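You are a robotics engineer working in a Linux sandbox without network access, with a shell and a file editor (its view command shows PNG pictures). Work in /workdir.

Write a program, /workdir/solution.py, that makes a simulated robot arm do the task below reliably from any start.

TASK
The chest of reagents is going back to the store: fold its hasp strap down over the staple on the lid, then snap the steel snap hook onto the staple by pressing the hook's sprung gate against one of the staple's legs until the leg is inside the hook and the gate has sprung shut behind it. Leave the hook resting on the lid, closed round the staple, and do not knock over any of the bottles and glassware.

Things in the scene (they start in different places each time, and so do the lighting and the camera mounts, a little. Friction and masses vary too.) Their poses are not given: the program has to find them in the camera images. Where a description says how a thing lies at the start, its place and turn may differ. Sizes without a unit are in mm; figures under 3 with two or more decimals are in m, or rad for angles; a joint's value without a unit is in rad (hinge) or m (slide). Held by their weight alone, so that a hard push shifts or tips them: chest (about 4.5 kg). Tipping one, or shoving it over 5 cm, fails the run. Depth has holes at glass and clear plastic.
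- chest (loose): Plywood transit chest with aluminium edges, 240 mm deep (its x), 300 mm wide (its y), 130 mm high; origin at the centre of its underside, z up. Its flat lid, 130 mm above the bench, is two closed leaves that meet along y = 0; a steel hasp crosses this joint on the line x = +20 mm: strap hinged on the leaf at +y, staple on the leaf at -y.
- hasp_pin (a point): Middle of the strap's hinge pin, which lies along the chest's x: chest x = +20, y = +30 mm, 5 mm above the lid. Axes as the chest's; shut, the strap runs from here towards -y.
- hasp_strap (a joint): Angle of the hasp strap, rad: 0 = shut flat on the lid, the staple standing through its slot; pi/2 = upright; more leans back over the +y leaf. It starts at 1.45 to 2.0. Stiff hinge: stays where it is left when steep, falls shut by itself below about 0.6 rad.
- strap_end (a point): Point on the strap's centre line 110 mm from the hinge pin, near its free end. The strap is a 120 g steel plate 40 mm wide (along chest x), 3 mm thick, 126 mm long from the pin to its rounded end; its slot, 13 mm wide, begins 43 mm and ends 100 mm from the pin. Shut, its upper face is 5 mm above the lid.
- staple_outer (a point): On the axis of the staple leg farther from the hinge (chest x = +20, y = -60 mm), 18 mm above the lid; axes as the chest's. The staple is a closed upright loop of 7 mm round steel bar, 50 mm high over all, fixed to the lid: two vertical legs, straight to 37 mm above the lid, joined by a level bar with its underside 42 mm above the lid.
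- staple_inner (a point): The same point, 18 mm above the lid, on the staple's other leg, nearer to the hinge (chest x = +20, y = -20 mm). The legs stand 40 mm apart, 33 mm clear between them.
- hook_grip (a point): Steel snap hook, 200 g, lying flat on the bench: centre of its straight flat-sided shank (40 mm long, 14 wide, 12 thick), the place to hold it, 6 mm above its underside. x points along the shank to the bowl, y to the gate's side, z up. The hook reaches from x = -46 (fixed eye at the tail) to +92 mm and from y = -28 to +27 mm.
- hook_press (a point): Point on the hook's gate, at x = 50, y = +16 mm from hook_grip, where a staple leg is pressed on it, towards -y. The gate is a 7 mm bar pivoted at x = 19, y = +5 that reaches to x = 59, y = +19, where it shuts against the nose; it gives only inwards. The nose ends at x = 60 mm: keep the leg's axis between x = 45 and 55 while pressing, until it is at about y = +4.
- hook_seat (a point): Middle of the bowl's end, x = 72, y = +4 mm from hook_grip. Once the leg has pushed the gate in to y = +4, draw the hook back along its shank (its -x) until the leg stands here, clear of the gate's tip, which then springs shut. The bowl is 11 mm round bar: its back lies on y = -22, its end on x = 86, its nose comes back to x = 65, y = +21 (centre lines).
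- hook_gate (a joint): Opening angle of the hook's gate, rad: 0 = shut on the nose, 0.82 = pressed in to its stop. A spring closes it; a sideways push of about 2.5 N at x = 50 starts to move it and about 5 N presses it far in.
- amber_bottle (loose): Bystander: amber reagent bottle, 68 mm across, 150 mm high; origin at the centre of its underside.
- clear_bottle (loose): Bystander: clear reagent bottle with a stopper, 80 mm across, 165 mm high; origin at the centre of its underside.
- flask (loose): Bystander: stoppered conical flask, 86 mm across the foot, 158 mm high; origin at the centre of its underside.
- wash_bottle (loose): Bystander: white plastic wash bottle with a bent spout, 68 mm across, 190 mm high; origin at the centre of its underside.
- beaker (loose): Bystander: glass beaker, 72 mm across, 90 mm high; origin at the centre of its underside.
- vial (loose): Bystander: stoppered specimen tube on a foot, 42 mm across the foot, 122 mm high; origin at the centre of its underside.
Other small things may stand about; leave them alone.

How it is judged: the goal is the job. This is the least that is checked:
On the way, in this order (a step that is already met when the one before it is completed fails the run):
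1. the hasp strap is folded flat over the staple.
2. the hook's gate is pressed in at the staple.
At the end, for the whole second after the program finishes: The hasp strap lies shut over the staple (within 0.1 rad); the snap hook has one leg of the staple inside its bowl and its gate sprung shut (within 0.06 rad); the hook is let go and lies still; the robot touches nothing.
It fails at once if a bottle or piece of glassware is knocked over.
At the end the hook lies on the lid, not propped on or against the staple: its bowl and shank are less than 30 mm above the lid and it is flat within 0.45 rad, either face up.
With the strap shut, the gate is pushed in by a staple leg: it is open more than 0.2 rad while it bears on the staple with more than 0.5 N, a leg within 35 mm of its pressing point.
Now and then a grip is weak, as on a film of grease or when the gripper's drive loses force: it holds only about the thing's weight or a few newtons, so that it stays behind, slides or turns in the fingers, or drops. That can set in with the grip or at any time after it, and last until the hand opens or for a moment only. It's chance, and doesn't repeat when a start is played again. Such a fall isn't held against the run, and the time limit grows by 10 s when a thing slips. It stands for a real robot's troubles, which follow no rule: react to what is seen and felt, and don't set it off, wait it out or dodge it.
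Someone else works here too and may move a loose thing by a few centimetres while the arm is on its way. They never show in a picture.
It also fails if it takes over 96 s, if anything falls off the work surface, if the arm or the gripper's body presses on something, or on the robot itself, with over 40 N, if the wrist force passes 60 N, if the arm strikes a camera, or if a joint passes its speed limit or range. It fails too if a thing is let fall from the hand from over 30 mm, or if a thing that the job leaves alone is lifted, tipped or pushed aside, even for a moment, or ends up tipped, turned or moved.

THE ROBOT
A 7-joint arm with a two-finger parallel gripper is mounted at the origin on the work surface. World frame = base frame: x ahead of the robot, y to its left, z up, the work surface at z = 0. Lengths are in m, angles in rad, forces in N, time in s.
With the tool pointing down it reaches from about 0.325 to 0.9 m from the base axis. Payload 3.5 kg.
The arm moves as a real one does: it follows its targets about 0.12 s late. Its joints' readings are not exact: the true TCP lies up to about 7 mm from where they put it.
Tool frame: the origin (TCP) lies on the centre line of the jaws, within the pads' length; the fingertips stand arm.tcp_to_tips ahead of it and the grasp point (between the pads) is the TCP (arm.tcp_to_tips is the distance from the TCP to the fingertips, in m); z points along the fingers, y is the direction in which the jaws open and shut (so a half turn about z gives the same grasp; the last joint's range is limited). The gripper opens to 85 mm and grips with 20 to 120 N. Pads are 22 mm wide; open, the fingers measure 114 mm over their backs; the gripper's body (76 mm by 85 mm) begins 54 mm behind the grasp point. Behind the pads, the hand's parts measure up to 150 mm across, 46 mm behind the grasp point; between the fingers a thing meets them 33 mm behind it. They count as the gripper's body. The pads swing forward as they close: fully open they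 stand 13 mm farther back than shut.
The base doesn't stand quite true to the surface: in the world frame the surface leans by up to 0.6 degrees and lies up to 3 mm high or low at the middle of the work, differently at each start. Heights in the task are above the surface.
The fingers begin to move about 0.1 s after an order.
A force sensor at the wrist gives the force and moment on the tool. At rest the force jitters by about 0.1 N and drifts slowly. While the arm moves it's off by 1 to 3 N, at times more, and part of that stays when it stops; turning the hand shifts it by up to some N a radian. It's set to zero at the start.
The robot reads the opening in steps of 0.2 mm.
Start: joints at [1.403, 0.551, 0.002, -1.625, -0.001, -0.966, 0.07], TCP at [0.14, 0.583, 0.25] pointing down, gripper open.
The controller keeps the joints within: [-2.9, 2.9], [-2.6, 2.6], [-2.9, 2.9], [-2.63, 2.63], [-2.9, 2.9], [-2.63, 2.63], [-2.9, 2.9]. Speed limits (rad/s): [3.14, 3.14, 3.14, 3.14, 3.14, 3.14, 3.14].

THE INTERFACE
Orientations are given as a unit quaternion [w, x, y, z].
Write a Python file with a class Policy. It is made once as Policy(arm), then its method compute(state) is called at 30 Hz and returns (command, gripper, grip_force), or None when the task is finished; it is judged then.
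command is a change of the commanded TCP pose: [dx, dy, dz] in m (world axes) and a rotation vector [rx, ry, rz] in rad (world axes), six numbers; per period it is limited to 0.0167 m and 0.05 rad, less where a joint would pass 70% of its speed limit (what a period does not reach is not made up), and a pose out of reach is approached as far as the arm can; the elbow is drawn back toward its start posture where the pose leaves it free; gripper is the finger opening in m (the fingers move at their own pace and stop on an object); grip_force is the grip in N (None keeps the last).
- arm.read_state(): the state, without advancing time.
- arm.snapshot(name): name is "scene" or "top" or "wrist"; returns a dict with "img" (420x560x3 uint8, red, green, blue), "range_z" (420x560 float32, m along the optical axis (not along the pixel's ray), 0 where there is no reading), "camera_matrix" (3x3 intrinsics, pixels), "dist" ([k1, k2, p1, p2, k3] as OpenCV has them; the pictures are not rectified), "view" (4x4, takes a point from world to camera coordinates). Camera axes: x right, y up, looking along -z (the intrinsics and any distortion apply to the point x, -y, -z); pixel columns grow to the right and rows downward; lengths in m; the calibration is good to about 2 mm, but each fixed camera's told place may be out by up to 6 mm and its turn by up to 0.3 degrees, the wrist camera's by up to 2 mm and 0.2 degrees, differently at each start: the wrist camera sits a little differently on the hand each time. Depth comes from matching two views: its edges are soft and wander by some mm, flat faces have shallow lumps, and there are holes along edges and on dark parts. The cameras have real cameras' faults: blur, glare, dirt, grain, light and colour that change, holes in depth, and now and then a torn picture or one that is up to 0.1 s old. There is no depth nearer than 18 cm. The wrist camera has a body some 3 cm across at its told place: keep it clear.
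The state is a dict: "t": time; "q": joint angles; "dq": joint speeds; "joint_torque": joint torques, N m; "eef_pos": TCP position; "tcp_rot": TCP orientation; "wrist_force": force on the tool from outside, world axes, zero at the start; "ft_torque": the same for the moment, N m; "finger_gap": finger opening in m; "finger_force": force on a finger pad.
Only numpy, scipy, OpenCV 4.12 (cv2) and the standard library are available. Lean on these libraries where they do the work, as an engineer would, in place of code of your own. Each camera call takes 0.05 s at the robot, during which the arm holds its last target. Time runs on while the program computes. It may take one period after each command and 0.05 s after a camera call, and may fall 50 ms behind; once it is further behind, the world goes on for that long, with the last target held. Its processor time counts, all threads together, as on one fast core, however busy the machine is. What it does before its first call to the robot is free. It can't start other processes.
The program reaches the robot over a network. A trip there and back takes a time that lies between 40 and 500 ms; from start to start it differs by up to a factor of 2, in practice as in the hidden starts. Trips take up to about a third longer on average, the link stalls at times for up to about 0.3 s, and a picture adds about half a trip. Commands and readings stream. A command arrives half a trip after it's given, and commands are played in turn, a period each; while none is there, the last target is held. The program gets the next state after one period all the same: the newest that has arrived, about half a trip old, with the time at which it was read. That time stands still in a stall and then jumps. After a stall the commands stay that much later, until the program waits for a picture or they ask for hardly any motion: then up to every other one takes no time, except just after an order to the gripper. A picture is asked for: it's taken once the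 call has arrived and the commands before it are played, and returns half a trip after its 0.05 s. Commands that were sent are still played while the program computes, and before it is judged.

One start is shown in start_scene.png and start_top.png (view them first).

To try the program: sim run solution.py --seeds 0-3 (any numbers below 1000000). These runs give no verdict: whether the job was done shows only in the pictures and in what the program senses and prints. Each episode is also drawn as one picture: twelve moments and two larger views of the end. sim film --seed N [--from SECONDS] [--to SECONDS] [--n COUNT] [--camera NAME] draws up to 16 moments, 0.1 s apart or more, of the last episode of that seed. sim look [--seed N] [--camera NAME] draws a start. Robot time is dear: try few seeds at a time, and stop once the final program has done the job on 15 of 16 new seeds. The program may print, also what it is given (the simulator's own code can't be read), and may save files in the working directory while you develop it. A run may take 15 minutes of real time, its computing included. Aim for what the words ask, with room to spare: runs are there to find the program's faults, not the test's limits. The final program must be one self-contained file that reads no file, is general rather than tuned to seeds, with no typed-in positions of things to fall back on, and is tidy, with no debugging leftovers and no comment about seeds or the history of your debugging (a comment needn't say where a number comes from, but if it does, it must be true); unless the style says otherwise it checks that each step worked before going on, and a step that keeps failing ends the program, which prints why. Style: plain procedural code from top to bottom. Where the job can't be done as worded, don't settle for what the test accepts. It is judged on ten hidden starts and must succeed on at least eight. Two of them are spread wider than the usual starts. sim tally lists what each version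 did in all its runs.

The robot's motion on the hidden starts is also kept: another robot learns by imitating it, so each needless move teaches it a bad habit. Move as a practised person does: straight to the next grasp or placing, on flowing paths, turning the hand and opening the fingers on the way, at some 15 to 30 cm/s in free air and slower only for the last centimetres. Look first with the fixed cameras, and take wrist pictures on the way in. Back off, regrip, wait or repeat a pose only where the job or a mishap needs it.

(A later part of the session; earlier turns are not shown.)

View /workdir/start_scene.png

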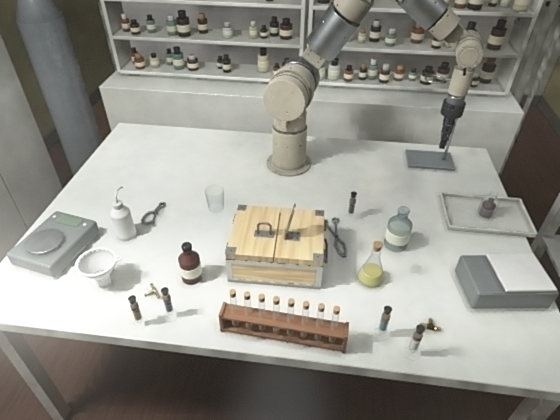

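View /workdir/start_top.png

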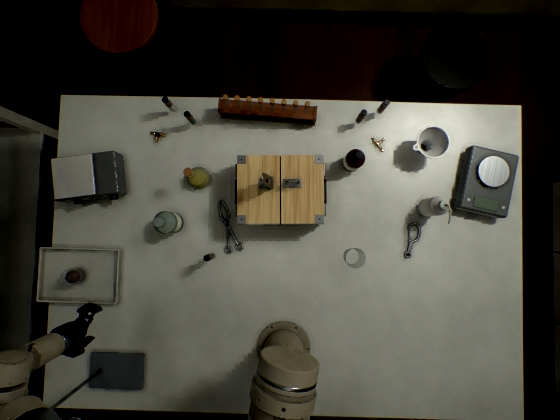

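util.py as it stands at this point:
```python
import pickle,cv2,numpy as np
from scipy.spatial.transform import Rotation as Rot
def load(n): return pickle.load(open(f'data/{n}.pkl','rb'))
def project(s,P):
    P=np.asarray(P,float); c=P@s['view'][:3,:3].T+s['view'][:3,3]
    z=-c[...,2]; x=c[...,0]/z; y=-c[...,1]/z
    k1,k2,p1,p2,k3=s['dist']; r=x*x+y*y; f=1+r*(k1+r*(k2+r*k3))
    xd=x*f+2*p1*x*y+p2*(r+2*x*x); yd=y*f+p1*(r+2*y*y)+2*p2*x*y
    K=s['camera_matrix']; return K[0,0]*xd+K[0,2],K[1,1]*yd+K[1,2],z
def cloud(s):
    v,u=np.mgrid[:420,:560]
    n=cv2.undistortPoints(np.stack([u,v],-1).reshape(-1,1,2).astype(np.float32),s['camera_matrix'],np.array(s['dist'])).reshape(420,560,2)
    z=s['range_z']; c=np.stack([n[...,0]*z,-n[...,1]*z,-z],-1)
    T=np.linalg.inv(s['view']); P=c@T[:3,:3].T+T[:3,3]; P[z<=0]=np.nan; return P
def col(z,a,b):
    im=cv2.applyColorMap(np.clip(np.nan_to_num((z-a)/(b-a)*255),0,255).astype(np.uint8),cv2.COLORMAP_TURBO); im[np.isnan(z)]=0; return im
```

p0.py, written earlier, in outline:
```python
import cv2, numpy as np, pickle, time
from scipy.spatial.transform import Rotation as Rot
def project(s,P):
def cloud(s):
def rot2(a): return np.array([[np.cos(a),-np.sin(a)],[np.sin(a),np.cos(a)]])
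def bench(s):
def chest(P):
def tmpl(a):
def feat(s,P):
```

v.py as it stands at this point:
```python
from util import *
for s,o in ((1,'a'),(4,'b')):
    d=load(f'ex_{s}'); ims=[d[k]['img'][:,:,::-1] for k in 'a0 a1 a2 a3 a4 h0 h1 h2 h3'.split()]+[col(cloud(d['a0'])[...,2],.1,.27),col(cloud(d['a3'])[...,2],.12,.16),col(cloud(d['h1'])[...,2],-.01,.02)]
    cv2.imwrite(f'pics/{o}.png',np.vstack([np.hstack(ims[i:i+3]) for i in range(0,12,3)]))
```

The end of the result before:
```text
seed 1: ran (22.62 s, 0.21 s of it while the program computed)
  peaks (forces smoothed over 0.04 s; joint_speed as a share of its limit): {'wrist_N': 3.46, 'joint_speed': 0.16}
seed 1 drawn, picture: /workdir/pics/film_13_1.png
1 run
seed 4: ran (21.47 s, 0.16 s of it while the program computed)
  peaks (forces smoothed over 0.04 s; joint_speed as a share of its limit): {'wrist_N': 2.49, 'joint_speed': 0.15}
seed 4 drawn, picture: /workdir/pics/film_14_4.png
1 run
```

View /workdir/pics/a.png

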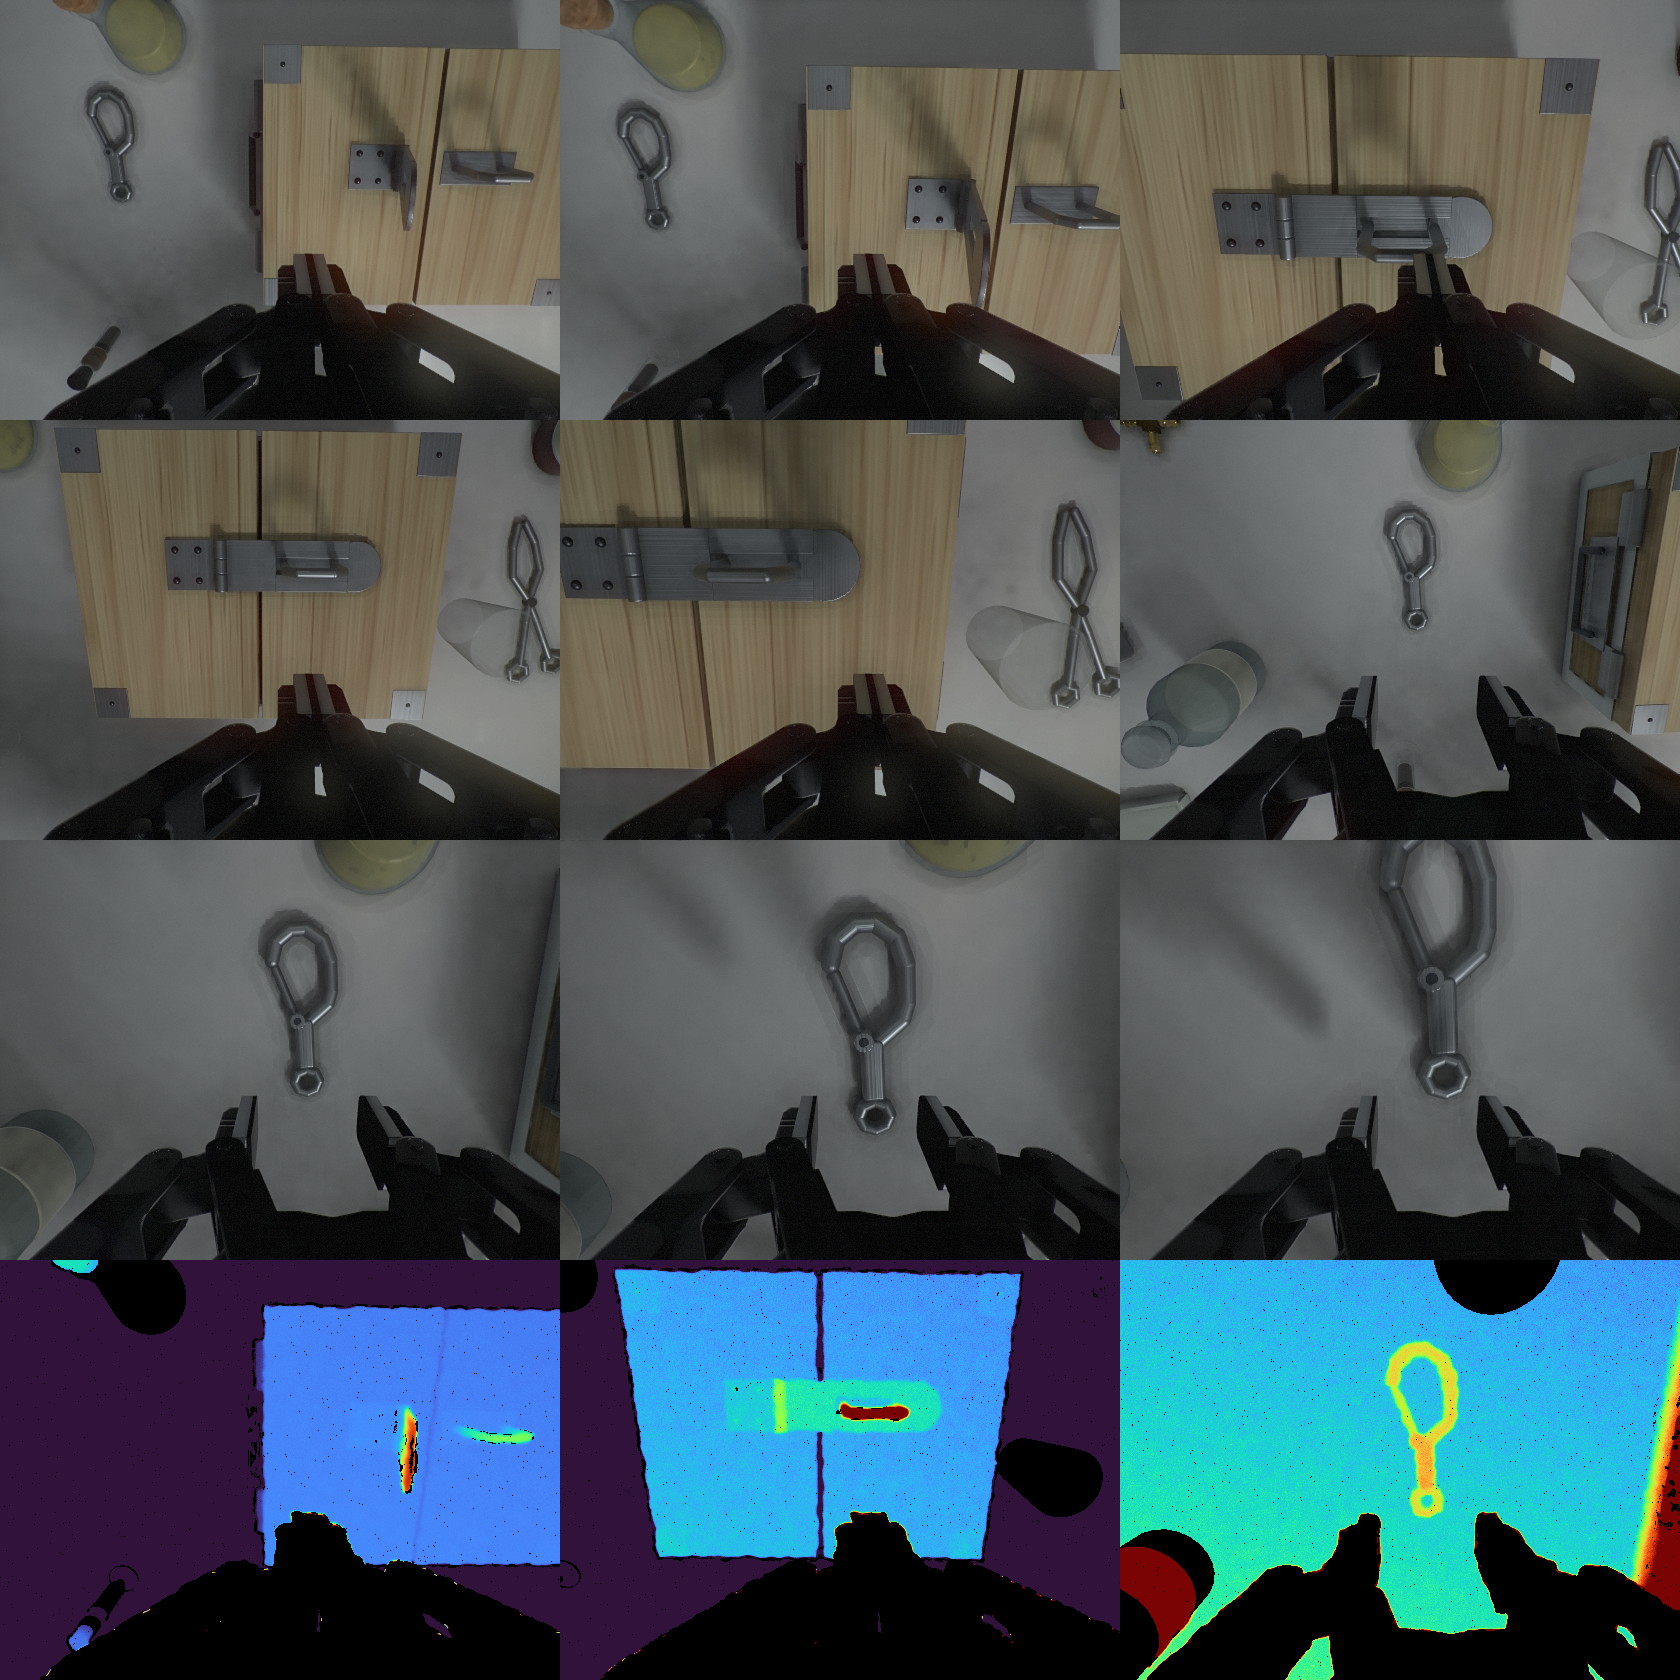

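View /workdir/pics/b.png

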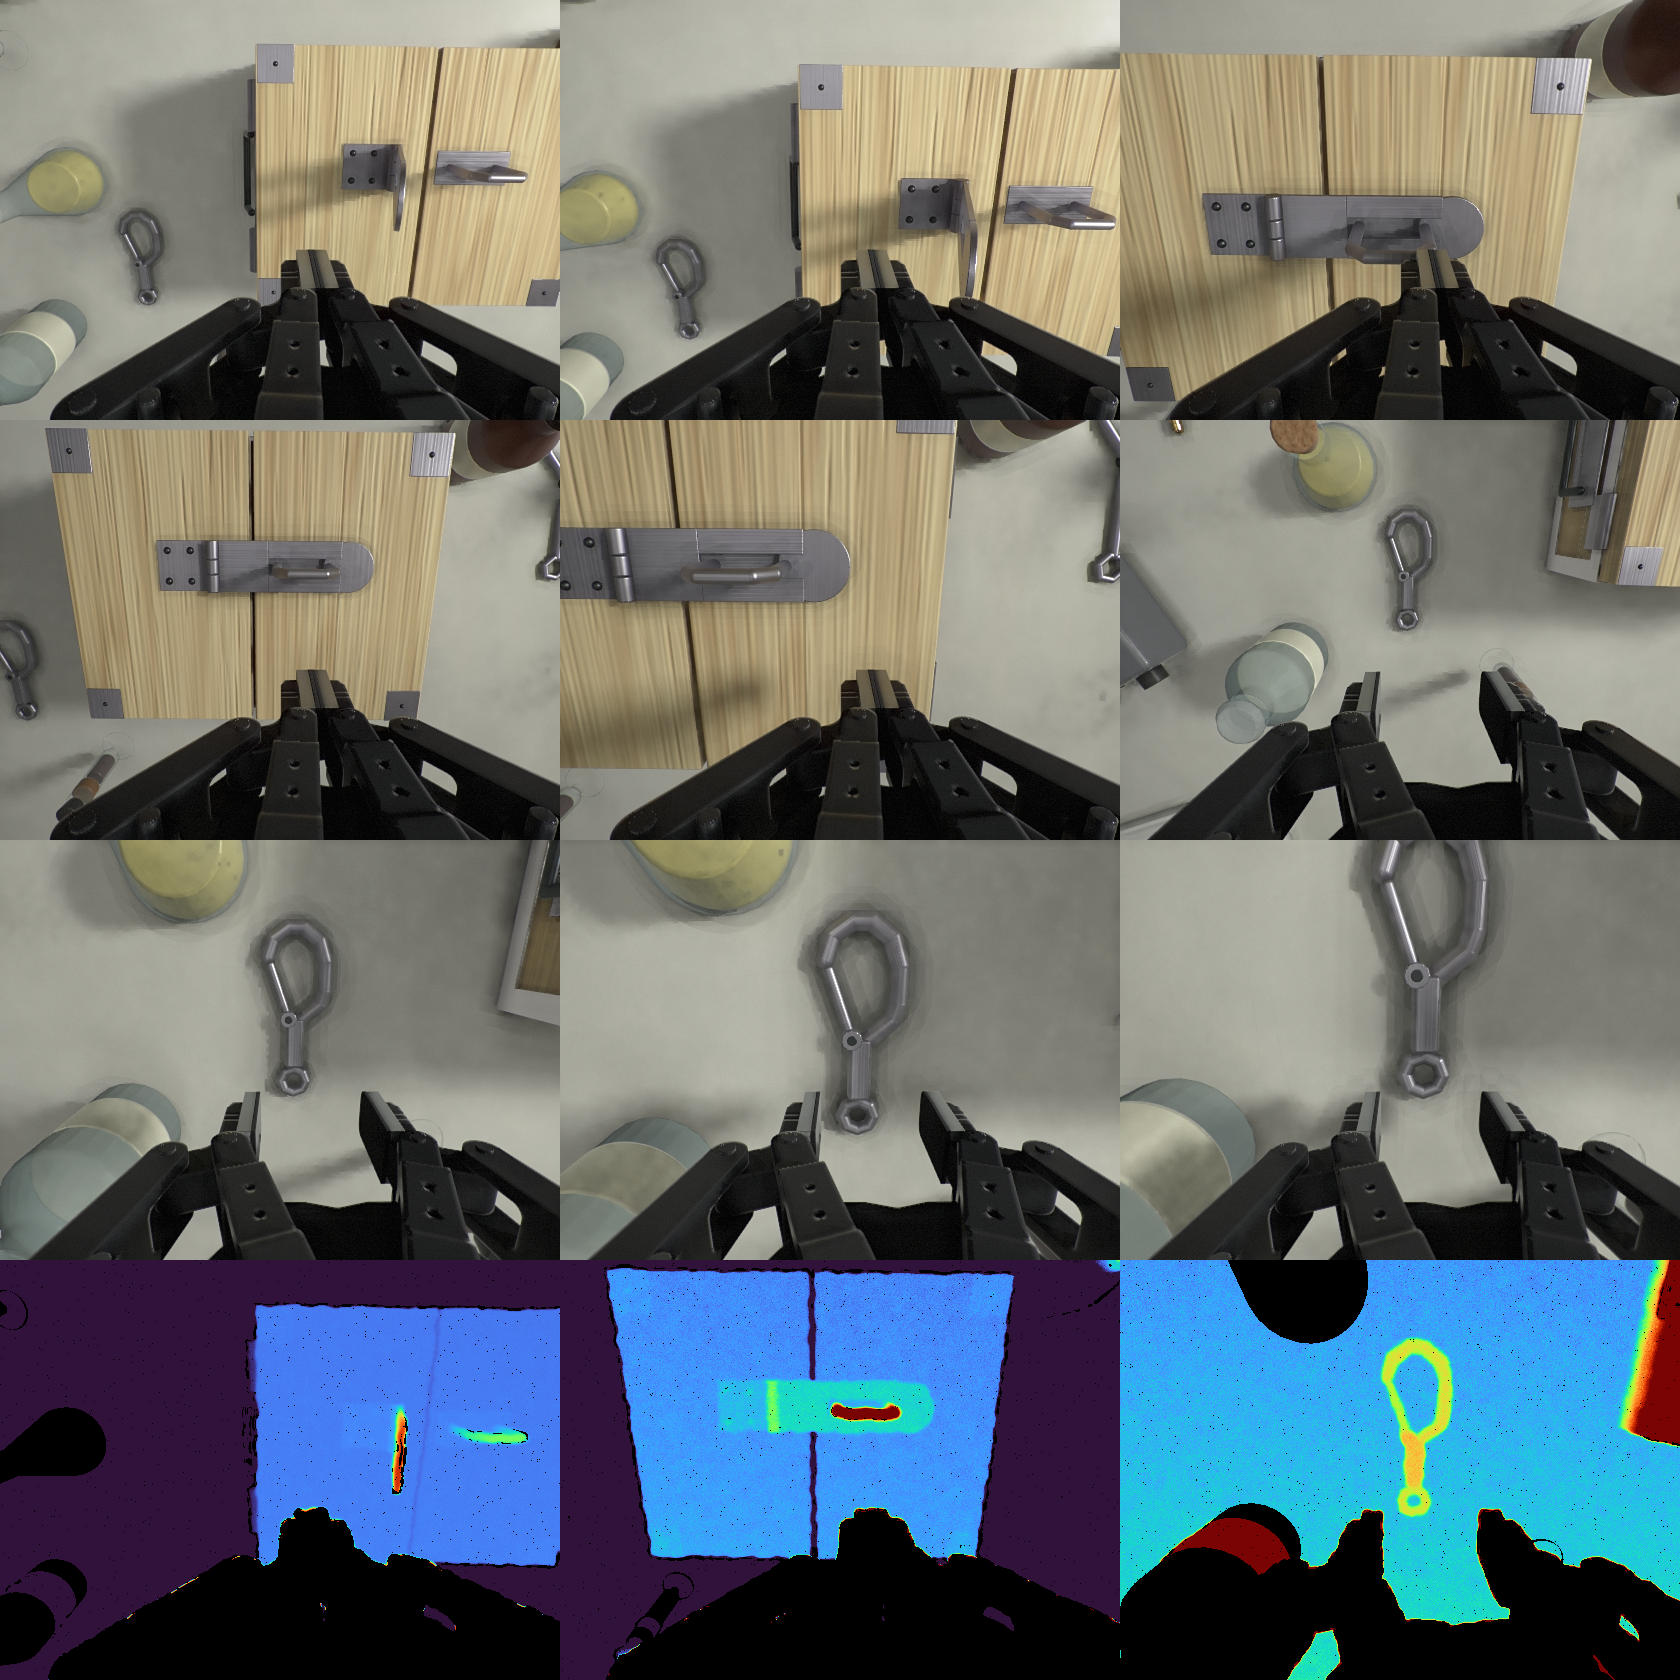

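```bash
cd /workdir; cat > v.py <<'E'
from util import *
from p0 import rot2
np.set_printoptions(suppress=True,linewidth=200,precision=4)
def rect(s,c,z,xr,yr,k):
    xs=np.arange(xr[0],xr[1],1/k); ys=np.arange(yr[1],yr[0],-1/k); g=np.stack(np.meshgrid(xs,ys),-1)/1000
    W=np.dstack([g@rot2(c[2]).T+c[:2],np.full(g.shape[:2],z)]); u,v,_=project(s,W)
    im=cv2.remap(s['img'][:,:,::-1],u.astype('f'),v.astype('f'),cv2.INTER_CUBIC); o=im.copy()
    for x in range(xr[0],xr[1],10):
        cv2.line(o,(int((x-xr[0])*k),0),(int((x-xr[0])*k),999),(0,0,255),1); cv2.putText(im,str(x),(int((x-xr[0])*k),10),0,.4,(0,255,255))
    for y in range(yr[0],yr[1],10):
        cv2.line(o,(0,int((yr[1]-y)*k)),(1999,int((yr[1]-y)*k)),(0,0,255),1); cv2.putText(im,str(y),(0,int((yr[1]-y)*k)),0,.4,(0,255,255))
    return cv2.addWeighted(im,.75,o,.25,0)
def lev(s,c,z0,r=.09):
    P=cloud(s).reshape(-1,3); P=P[(abs(P[:,2]-z0)<.015)&(np.linalg.norm(P[:,:2]-c[:2],axis=1)<r)]
    A=np.c_[P[:,:2]-c[:2],np.ones(len(P))]; k=abs(P[:,2]-np.median(P[:,2]))<.003
    for _ in range(3): q=np.linalg.lstsq(A[k],P[k,2],rcond=None)[0]; k=abs(A@q-P[:,2])<.0015
    return q
for s in (1,4):
    d=load(f'ex_{s}')
    for k in 'a0 a1 a2 a3 a4'.split(): print(k,lev(d[k],d['c'],.13), d[k]['st']['eef_pos']-d[k]['cmd'],d[k]['st']['wrist_force'],d[k]['st']['ft_torque'])
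    for k in 'h0 h1 h2'.split(): print(k,lev(d[k],d['h'],0), d[k]['st']['eef_pos']-d[k]['cmd'],d[k]['st']['wrist_force'],d[k]['st']['ft_torque'])
d=load('ex_4'); h=d['h'].copy(); z=lev(d['h2'],h,0)[2]
P=cloud(d['h1']).reshape(-1,3); L=(P[:,:2]-h[:2])@rot2(h[2]); m=(P[:,2]-z>.005)&(abs(L[:,0]-.02)<.09)&(abs(L[:,1])<.04); L=L[m]
S=L[L[:,0]<.008]; a=np.polyfit(S[:,0],S[:,1],1); print(a,L.min(0),L.max(0))
h[:2]+=rot2(h[2])@[(L[:,0].min()+L[:,0].max())/2-.023,a[1]]; h[2]+=((L[:,1].min()+L[:,1].max())/2+.0005-a[1])/.065
A=rect(d['h2'],h,z+.006,(-60,110),(-40,40),8)
B=rect(d['a3'],d['c']+[0,0,np.pi/2],lev(d['a3'],d['c'],.13)[2]+.004,(-170,170),(-60,20),4)
d=load('ex_1'); C=rect(d['a4'],d['c'],.004,(-160,180),(-390,-250),4)
cv2.imwrite('pics/a.png',np.vstack([A,B,cv2.convertScaleAbs(C,alpha=1.6)]))
L=d['log']; print(np.c_[L[:,0],(L[:,4:7]-L[:,1:4])*1000,L[:,7:15]][:330:6])
E
python3 v.py
```

View /workdir/pics/a.png

```text
a0 [-0.0088  0.0063  0.1279] [ 0.0011 -0.0001  0.0005] [-2.1733  0.5371  0.1913] [ 0.0058  0.0107 -0.0062]
a1 [-0.009   0.0064  0.1278] [ 0.0013 -0.0002  0.0006] [-2.3317  0.4516 -0.0291] [ 0.0057  0.0133 -0.0073]
a2 [-0.008   0.0058  0.129 ] [ 0.0013 -0.0002  0.    ] [-1.767   0.4418  0.1204] [ 0.0166  0.013  -0.0065]
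a3 [-0.007   0.0062  0.1291] [ 0.0011 -0.0006 -0.0001] [-1.818  -0.108  -0.2164] [ 0.0085  0.0127 -0.0156]
a4 [-0.0069  0.0062  0.1293] [0.0016 0.0001 0.0004] [-2.0737  0.3054 -0.0135] [ 0.0124  0.0115 -0.0074]
h0 [-0.0103  0.0064 -0.001 ] [ 0.0013 -0.0007  0.0003] [-2.0473  0.2756 -0.0211] [ 0.0049  0.0099 -0.0124]
h1 [-0.0116  0.0066 -0.0014] [ 0.0016 -0.0001  0.0008] [-1.7739  0.4503  0.1414] [ 0.001   0.0114 -0.0196]
h2 [-0.0124  0.0063 -0.0017] [ 0.0013 -0.0003  0.0005] [-2.4129  0.3468  0.0099] [ 0.0051  0.0196 -0.0102]
a0 [-0.0065  0.0054  0.1264] [ 0.001  -0.0002  0.0004] [ 0.4461  2.3193 -0.2311] [ 0.0742 -0.0221 -0.0142]
a1 [-0.007   0.0055  0.1268] [ 0.0013 -0.0001  0.0006] [ 0.6259  1.714  -0.1451] [ 0.0621 -0.0223 -0.0231]
a2 [-0.006   0.0055  0.1284] [ 0.0013 -0.0002 -0.0001] [0.5963 2.0993 0.1061] [ 0.0687 -0.0141 -0.0212]
a3 [-0.0051  0.0049  0.1278] [ 0.001  -0.0009 -0.    ] [0.663  1.9701 0.0565] [ 0.054  -0.0243 -0.0155]
a4 [-0.0054  0.005   0.1287] [ 0.0015 -0.0001  0.0003] [0.5913 1.9189 0.1814] [ 0.0676 -0.0073 -0.0207]
h0 [-0.0095  0.0043 -0.003 ] [ 0.0013 -0.0007  0.0004] [0.397  1.4873 0.0809] [ 0.0564 -0.0098 -0.0209]
h1 [-0.0107  0.0043 -0.0024] [ 0.0015 -0.0001  0.0007] [ 0.495   1.8807 -0.004 ] [ 0.0597 -0.023  -0.0254]
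h2 [-0.0106  0.0043 -0.0022] [ 0.0013 -0.0004  0.0004] [0.4069 1.6873 0.2242] [ 0.0542 -0.0089 -0.0108]
[-0.1273  0.0007] [-0.07   -0.0399] [0.0934 0.0396]
[[  0.6917  -0.1282   0.1629   0.0272  -0.0531   0.1607  -0.054    0.0073   0.0012  -0.0009   0.0854   0.    ]
 [  0.925   -4.0009   5.1545  -0.4598  -0.1482   0.2797  -0.0308   0.0004   0.0072  -0.0013   0.0854   0.    ]
 [  1.125  -11.7171  15.539   -1.0249  -0.3528   0.5068  -0.2805   0.016    0.0169   0.0033   0.0651   0.    ]
 [  1.325  -17.6153  23.6405  -1.9302   0.0444   0.488    0.3885   0.0155   0.0105  -0.001    0.0348   0.    ]
 [  1.5167 -23.9691  32.1056  -2.6439  -0.1372  -0.2452   0.2577   0.0188   0.0173   0.0061   0.0046   0.    ]
 [  1.7083 -30.0294  40.0391  -3.349   -0.9542  -0.1677  -0.6434   0.0143   0.0133   0.0039   0.       0.    ]
 [  1.925  -32.8679  43.7586  -3.6811   0.443    0.1244   0.4338   0.017    0.0162   0.0038   0.       0.    ]
 [  2.0833 -42.6136  56.3002  -4.8836   0.3068   1.3423  -0.1055   0.015    0.0314   0.0003   0.       0.    ]
 [  2.3333 -39.0061  51.7709  -4.44    -0.4791  -0.0675   0.4501   0.0072   0.0111   0.0068   0.       0.    ]
 [  2.525  -41.996   55.6651  -4.8403  -1.372    1.1014   1.2401   0.0107   0.0093   0.0077   0.       0.    ]
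 [  2.725  -42.9943  56.9172  -4.9278  -0.5727  -1.5535   0.8816   0.0001   0.0158   0.014    0.       0.    ]
 [  2.925  -42.9974  57.6415  -4.8704  -1.0598  -1.1661   0.592   -0.0617  -0.0428  -0.0072   0.       0.    ]
 [  3.1167 -46.4386  60.4871  -5.6746  -0.5054  -0.9227   0.1851  -0.0189   0.0131   0.007    0.       0.    ]
 [  3.3167 -44.5976  58.2528  -4.8354  -1.7138  -0.1006  -0.7725   0.0037   0.0127  -0.0004   0.       0.    ]
 [  3.525  -40.7874  53.119   -4.4616  -3.8677   0.2509  -0.6498   0.0032   0.0123   0.0047   0.       0.    ]
 [  3.725  -37.2203  48.3339  -4.1358  -0.6386   0.6626  -1.1911  -0.0092   0.0031   0.0087   0.       0.    ]
 [  3.9167 -33.6923  43.6113  -3.8392  -3.16     0.5127  -1.5384  -0.002    0.0054   0.0047   0.       0.    ]
 [  4.125  -27.128   33.932   -2.9429  -2.049   -0.4048   0.2329  -0.0126   0.0102  -0.0093   0.       0.    ]
 [  4.325  -20.7623  25.6445  -2.3497  -1.7216  -0.003    0.0623   0.0025   0.0094  -0.0116   0.       0.    ]
 [  4.5167 -13.6797  17.9194  -1.6771  -1.3313   0.5682   0.4825  -0.0009   0.0048  -0.0119   0.       0.    ]
 [  4.725   -4.6992   6.9798  -0.6648  -1.7284   0.0425   0.3531   0.0001   0.0114   0.0004   0.       0.    ]
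 [  4.925    0.4877   0.5005  -0.063   -2.2581   0.1613  -0.139   -0.0039   0.0044  -0.0152   0.       0.    ]
 [  5.45    -1.4127   1.4532   6.8098  -2.1653   0.3612   0.1003   0.0085   0.0108  -0.0052   0.       0.    ]
 [  5.675   -9.1988   7.1178  27.7948  -2.1199   0.5889   0.3509   0.0108   0.0207   0.0026   0.       0.    ]
 [  5.875  -10.1999   7.8748  30.3342  -2.3153   0.6084   0.7121   0.0196   0.028   -0.0099   0.       0.    ]
 [  6.0667  -2.6286   1.7121   7.5951  -1.4514  -0.3931   0.5875   0.0003   0.0014  -0.0047   0.       0.    ]
 [  6.5917   1.3853   0.4151   0.5604  -2.1784   0.4296  -0.0547   0.0092   0.0136  -0.005    0.       0.    ]
 [  6.8083   2.4545   8.5753   0.0222  -2.1055   0.702   -0.0581   0.0103   0.0189  -0.0051   0.       0.    ]
 [  7.0083   3.7296  19.527   -0.9639  -2.3655   0.4987  -0.1278   0.0214   0.0089  -0.009    0.       0.    ]
 [  7.2083   4.6675  25.9583  -0.9666  -2.5455   0.3327  -0.3695   0.0164   0.0063  -0.0114   0.       0.    ]
 [  7.4083   4.9772  28.383   -1.1421  -2.5176  -0.2175   0.2467   0.0106   0.0151  -0.0119   0.       0.    ]
 [  7.6083   4.8894  25.2042  -0.7116  -2.1064   0.9582   0.8755   0.1106  -0.0393  -0.0071  -0.       0.6372]
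 [  7.8083   3.3728  16.8219  -0.7924  -2.2352   1.0301   0.4912   0.0772  -0.0428  -0.0118  -0.       0.2089]
 [  7.9833   2.4059   9.6516   0.6192  -2.2328   0.5261   0.5373   0.0592   0.0028  -0.0086  -0.       0.1472]
 [  8.175    2.9424  13.0525   3.3372  -2.0652   0.6634   0.116    0.0615   0.0037  -0.0098  -0.       0.135 ]
 [  8.4083   2.9553  12.7099   4.9671  -1.517    0.3597   0.1519   0.0531  -0.0116  -0.0011  -0.       0.1279]
 [  8.5917   3.1878  12.9629   6.2156  -2.3899   1.5703   0.2685   0.0962   0.0422  -0.0167  -0.       0.1457]
 [  8.8      2.5937  11.2876   6.675   -2.1439   0.0853   0.065   -0.0021   0.0066  -0.0126  -0.       0.0951]
 [  8.9917   3.0244  12.006    8.5009  -1.953    0.113   -0.0572   0.0223  -0.0269  -0.0049  -0.       0.0897]
 [  9.2167   2.9206  10.1384   8.2554  -1.8504   0.9968   0.9025   0.0569   0.0167  -0.0149  -0.       0.0813]
 [  9.4      2.1422   9.3933   9.2577  -2.5153   0.2577  -0.4971  -0.003    0.0284   0.0015  -0.       0.0394]
 [  9.6083   2.5371   8.7935  10.6966  -2.3693   0.4429   0.2007  -0.0081  -0.0084  -0.0066  -0.       0.0335]
 [  9.7833   2.7116   8.7297  11.7833  -2.1785   0.3793   1.0749   0.0383   0.0128  -0.0133   0.       0.0319]
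 [ 10.       1.6876   6.8458  11.4092  -2.0371   0.3311  -0.3856  -0.0043   0.0294  -0.0031   0.       0.    ]
 [ 10.2083   1.6081   1.749    3.6733  -1.8665  -0.1495   0.4727   0.0048   0.0102  -0.0196   0.       0.    ]
 [ 10.7333   3.1662  -1.7291  -3.5725  -1.9709   0.3699   0.0529   0.0068   0.0153  -0.0074   0.       0.    ]
 [ 10.9417  14.538  -10.8134 -26.7548  -1.8222   0.6015   0.1428   0.0076  -0.0054  -0.0054   0.       0.    ]
 [ 11.1333  22.6374 -17.1848 -44.8113  -1.897    0.6583  -0.9122   0.0193  -0.0155  -0.0085   0.       0.    ]
 [ 11.325   18.5946 -13.7459 -33.3053  -2.4772   1.6888   0.0733   0.0127   0.0133  -0.0084   0.       0.    ]
 [ 11.5333   5.7776  -3.2059  -6.2352  -2.4064  -0.4019   0.5418   0.023    0.041   -0.0101   0.       0.    ]
 [ 12.05     1.4296   0.7588   1.251   -1.9853   0.0999  -0.1059   0.0145   0.013   -0.0066   0.       0.    ]
 [ 12.25     5.6757  16.0329  19.0727  -1.895    0.3353   0.0482   0.0161   0.0006  -0.0138   0.       0.    ]
 [ 12.475   10.4455  30.8566  37.2825  -2.5142   0.6231   0.4628   0.0255  -0.0009  -0.0098   0.       0.    ]
 [ 12.6333  10.9121  35.3888  41.5379  -2.3848   0.1553   0.9271  -0.0041   0.014   -0.0127   0.       0.    ]
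 [ 12.875    4.6619  14.1931  17.206   -1.6194  -0.1693  -0.4525  -0.0108   0.0105  -0.0169   0.       0.    ]]
```

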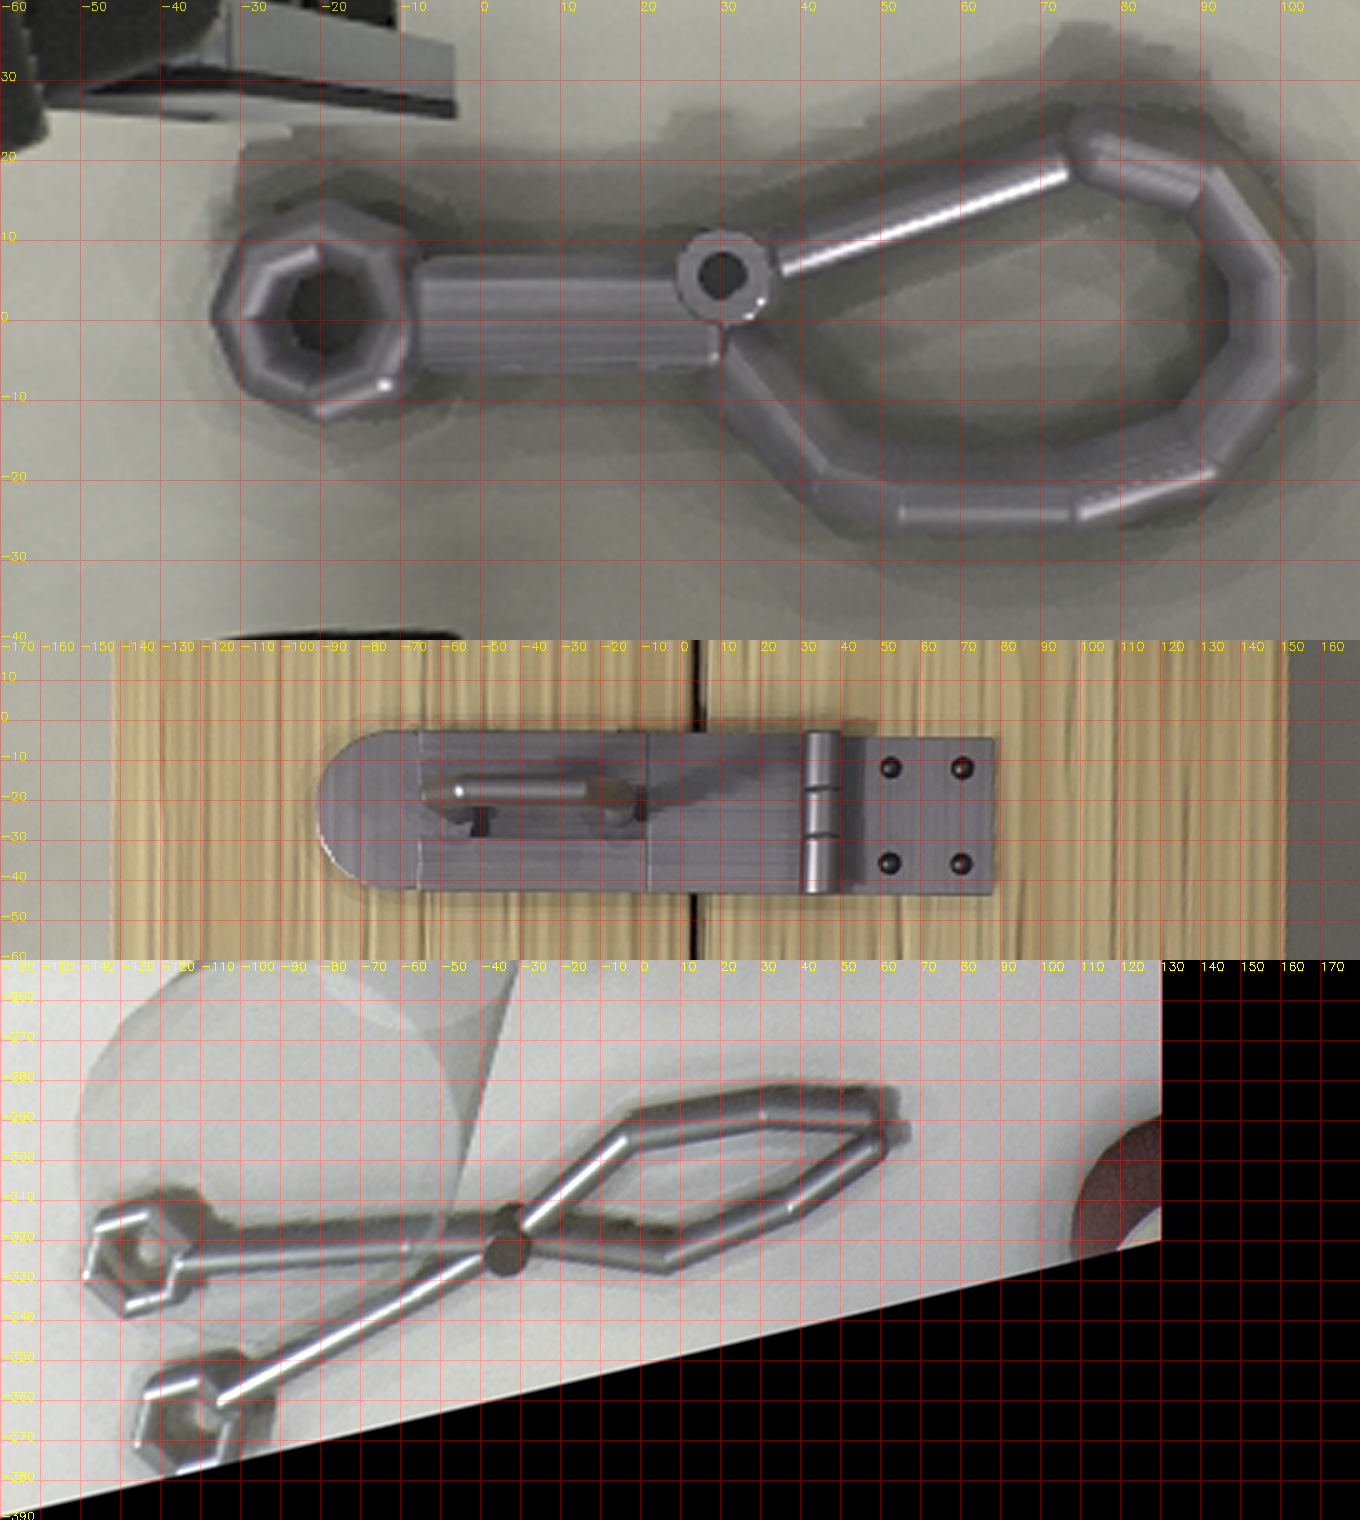

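```bash
cd /workdir; for s in $(seq 12 51); do sim look --seed $s --camera top; done | tail -1; ls pics | head -8; cat > v.py <<'E'
import cv2,numpy as np,glob
ims=[]
for s in range(12,52):
    im=cv2.imread(glob.glob(f'pics/look_{s}*')[0]); im=cv2.resize(im,(560,420))[120:290,100:470]; im=cv2.resize(im,None,fx=1.3,fy=1.3); cv2.putText(im,str(s),(5,210),0,.7,(0,0,255),2); ims.append(im)
cv2.imwrite('pics/a.png',np.vstack([np.hstack(ims[i:i+4]) for i in range(0,40,4)]))
E
python3 v.py
```

View /workdir/pics/a.png

```text
picture: /workdir/pics/look_41.png
a.png
b.png
film_13_1.png
film_14_4.png
look_1.png
look_10.png
look_11.png
look_12.png
Traceback (most recent call last):
  File "/workdir/v.py", line 4, in <module>
    im=cv2.imread(glob.glob(f'pics/look_{s}*')[0]); im=cv2.resize(im,(560,420))[120:290,100:470]; im=cv2.resize(im,None,fx=1.3,fy=1.3); cv2.putText(im,str(s),(5,210),0,.7,(0,0,255),2); ims.append(im)
                  ~~~~~~~~~~~~~~~~~~~~~~~~~~~~^^^
IndexError: list index out of range
```

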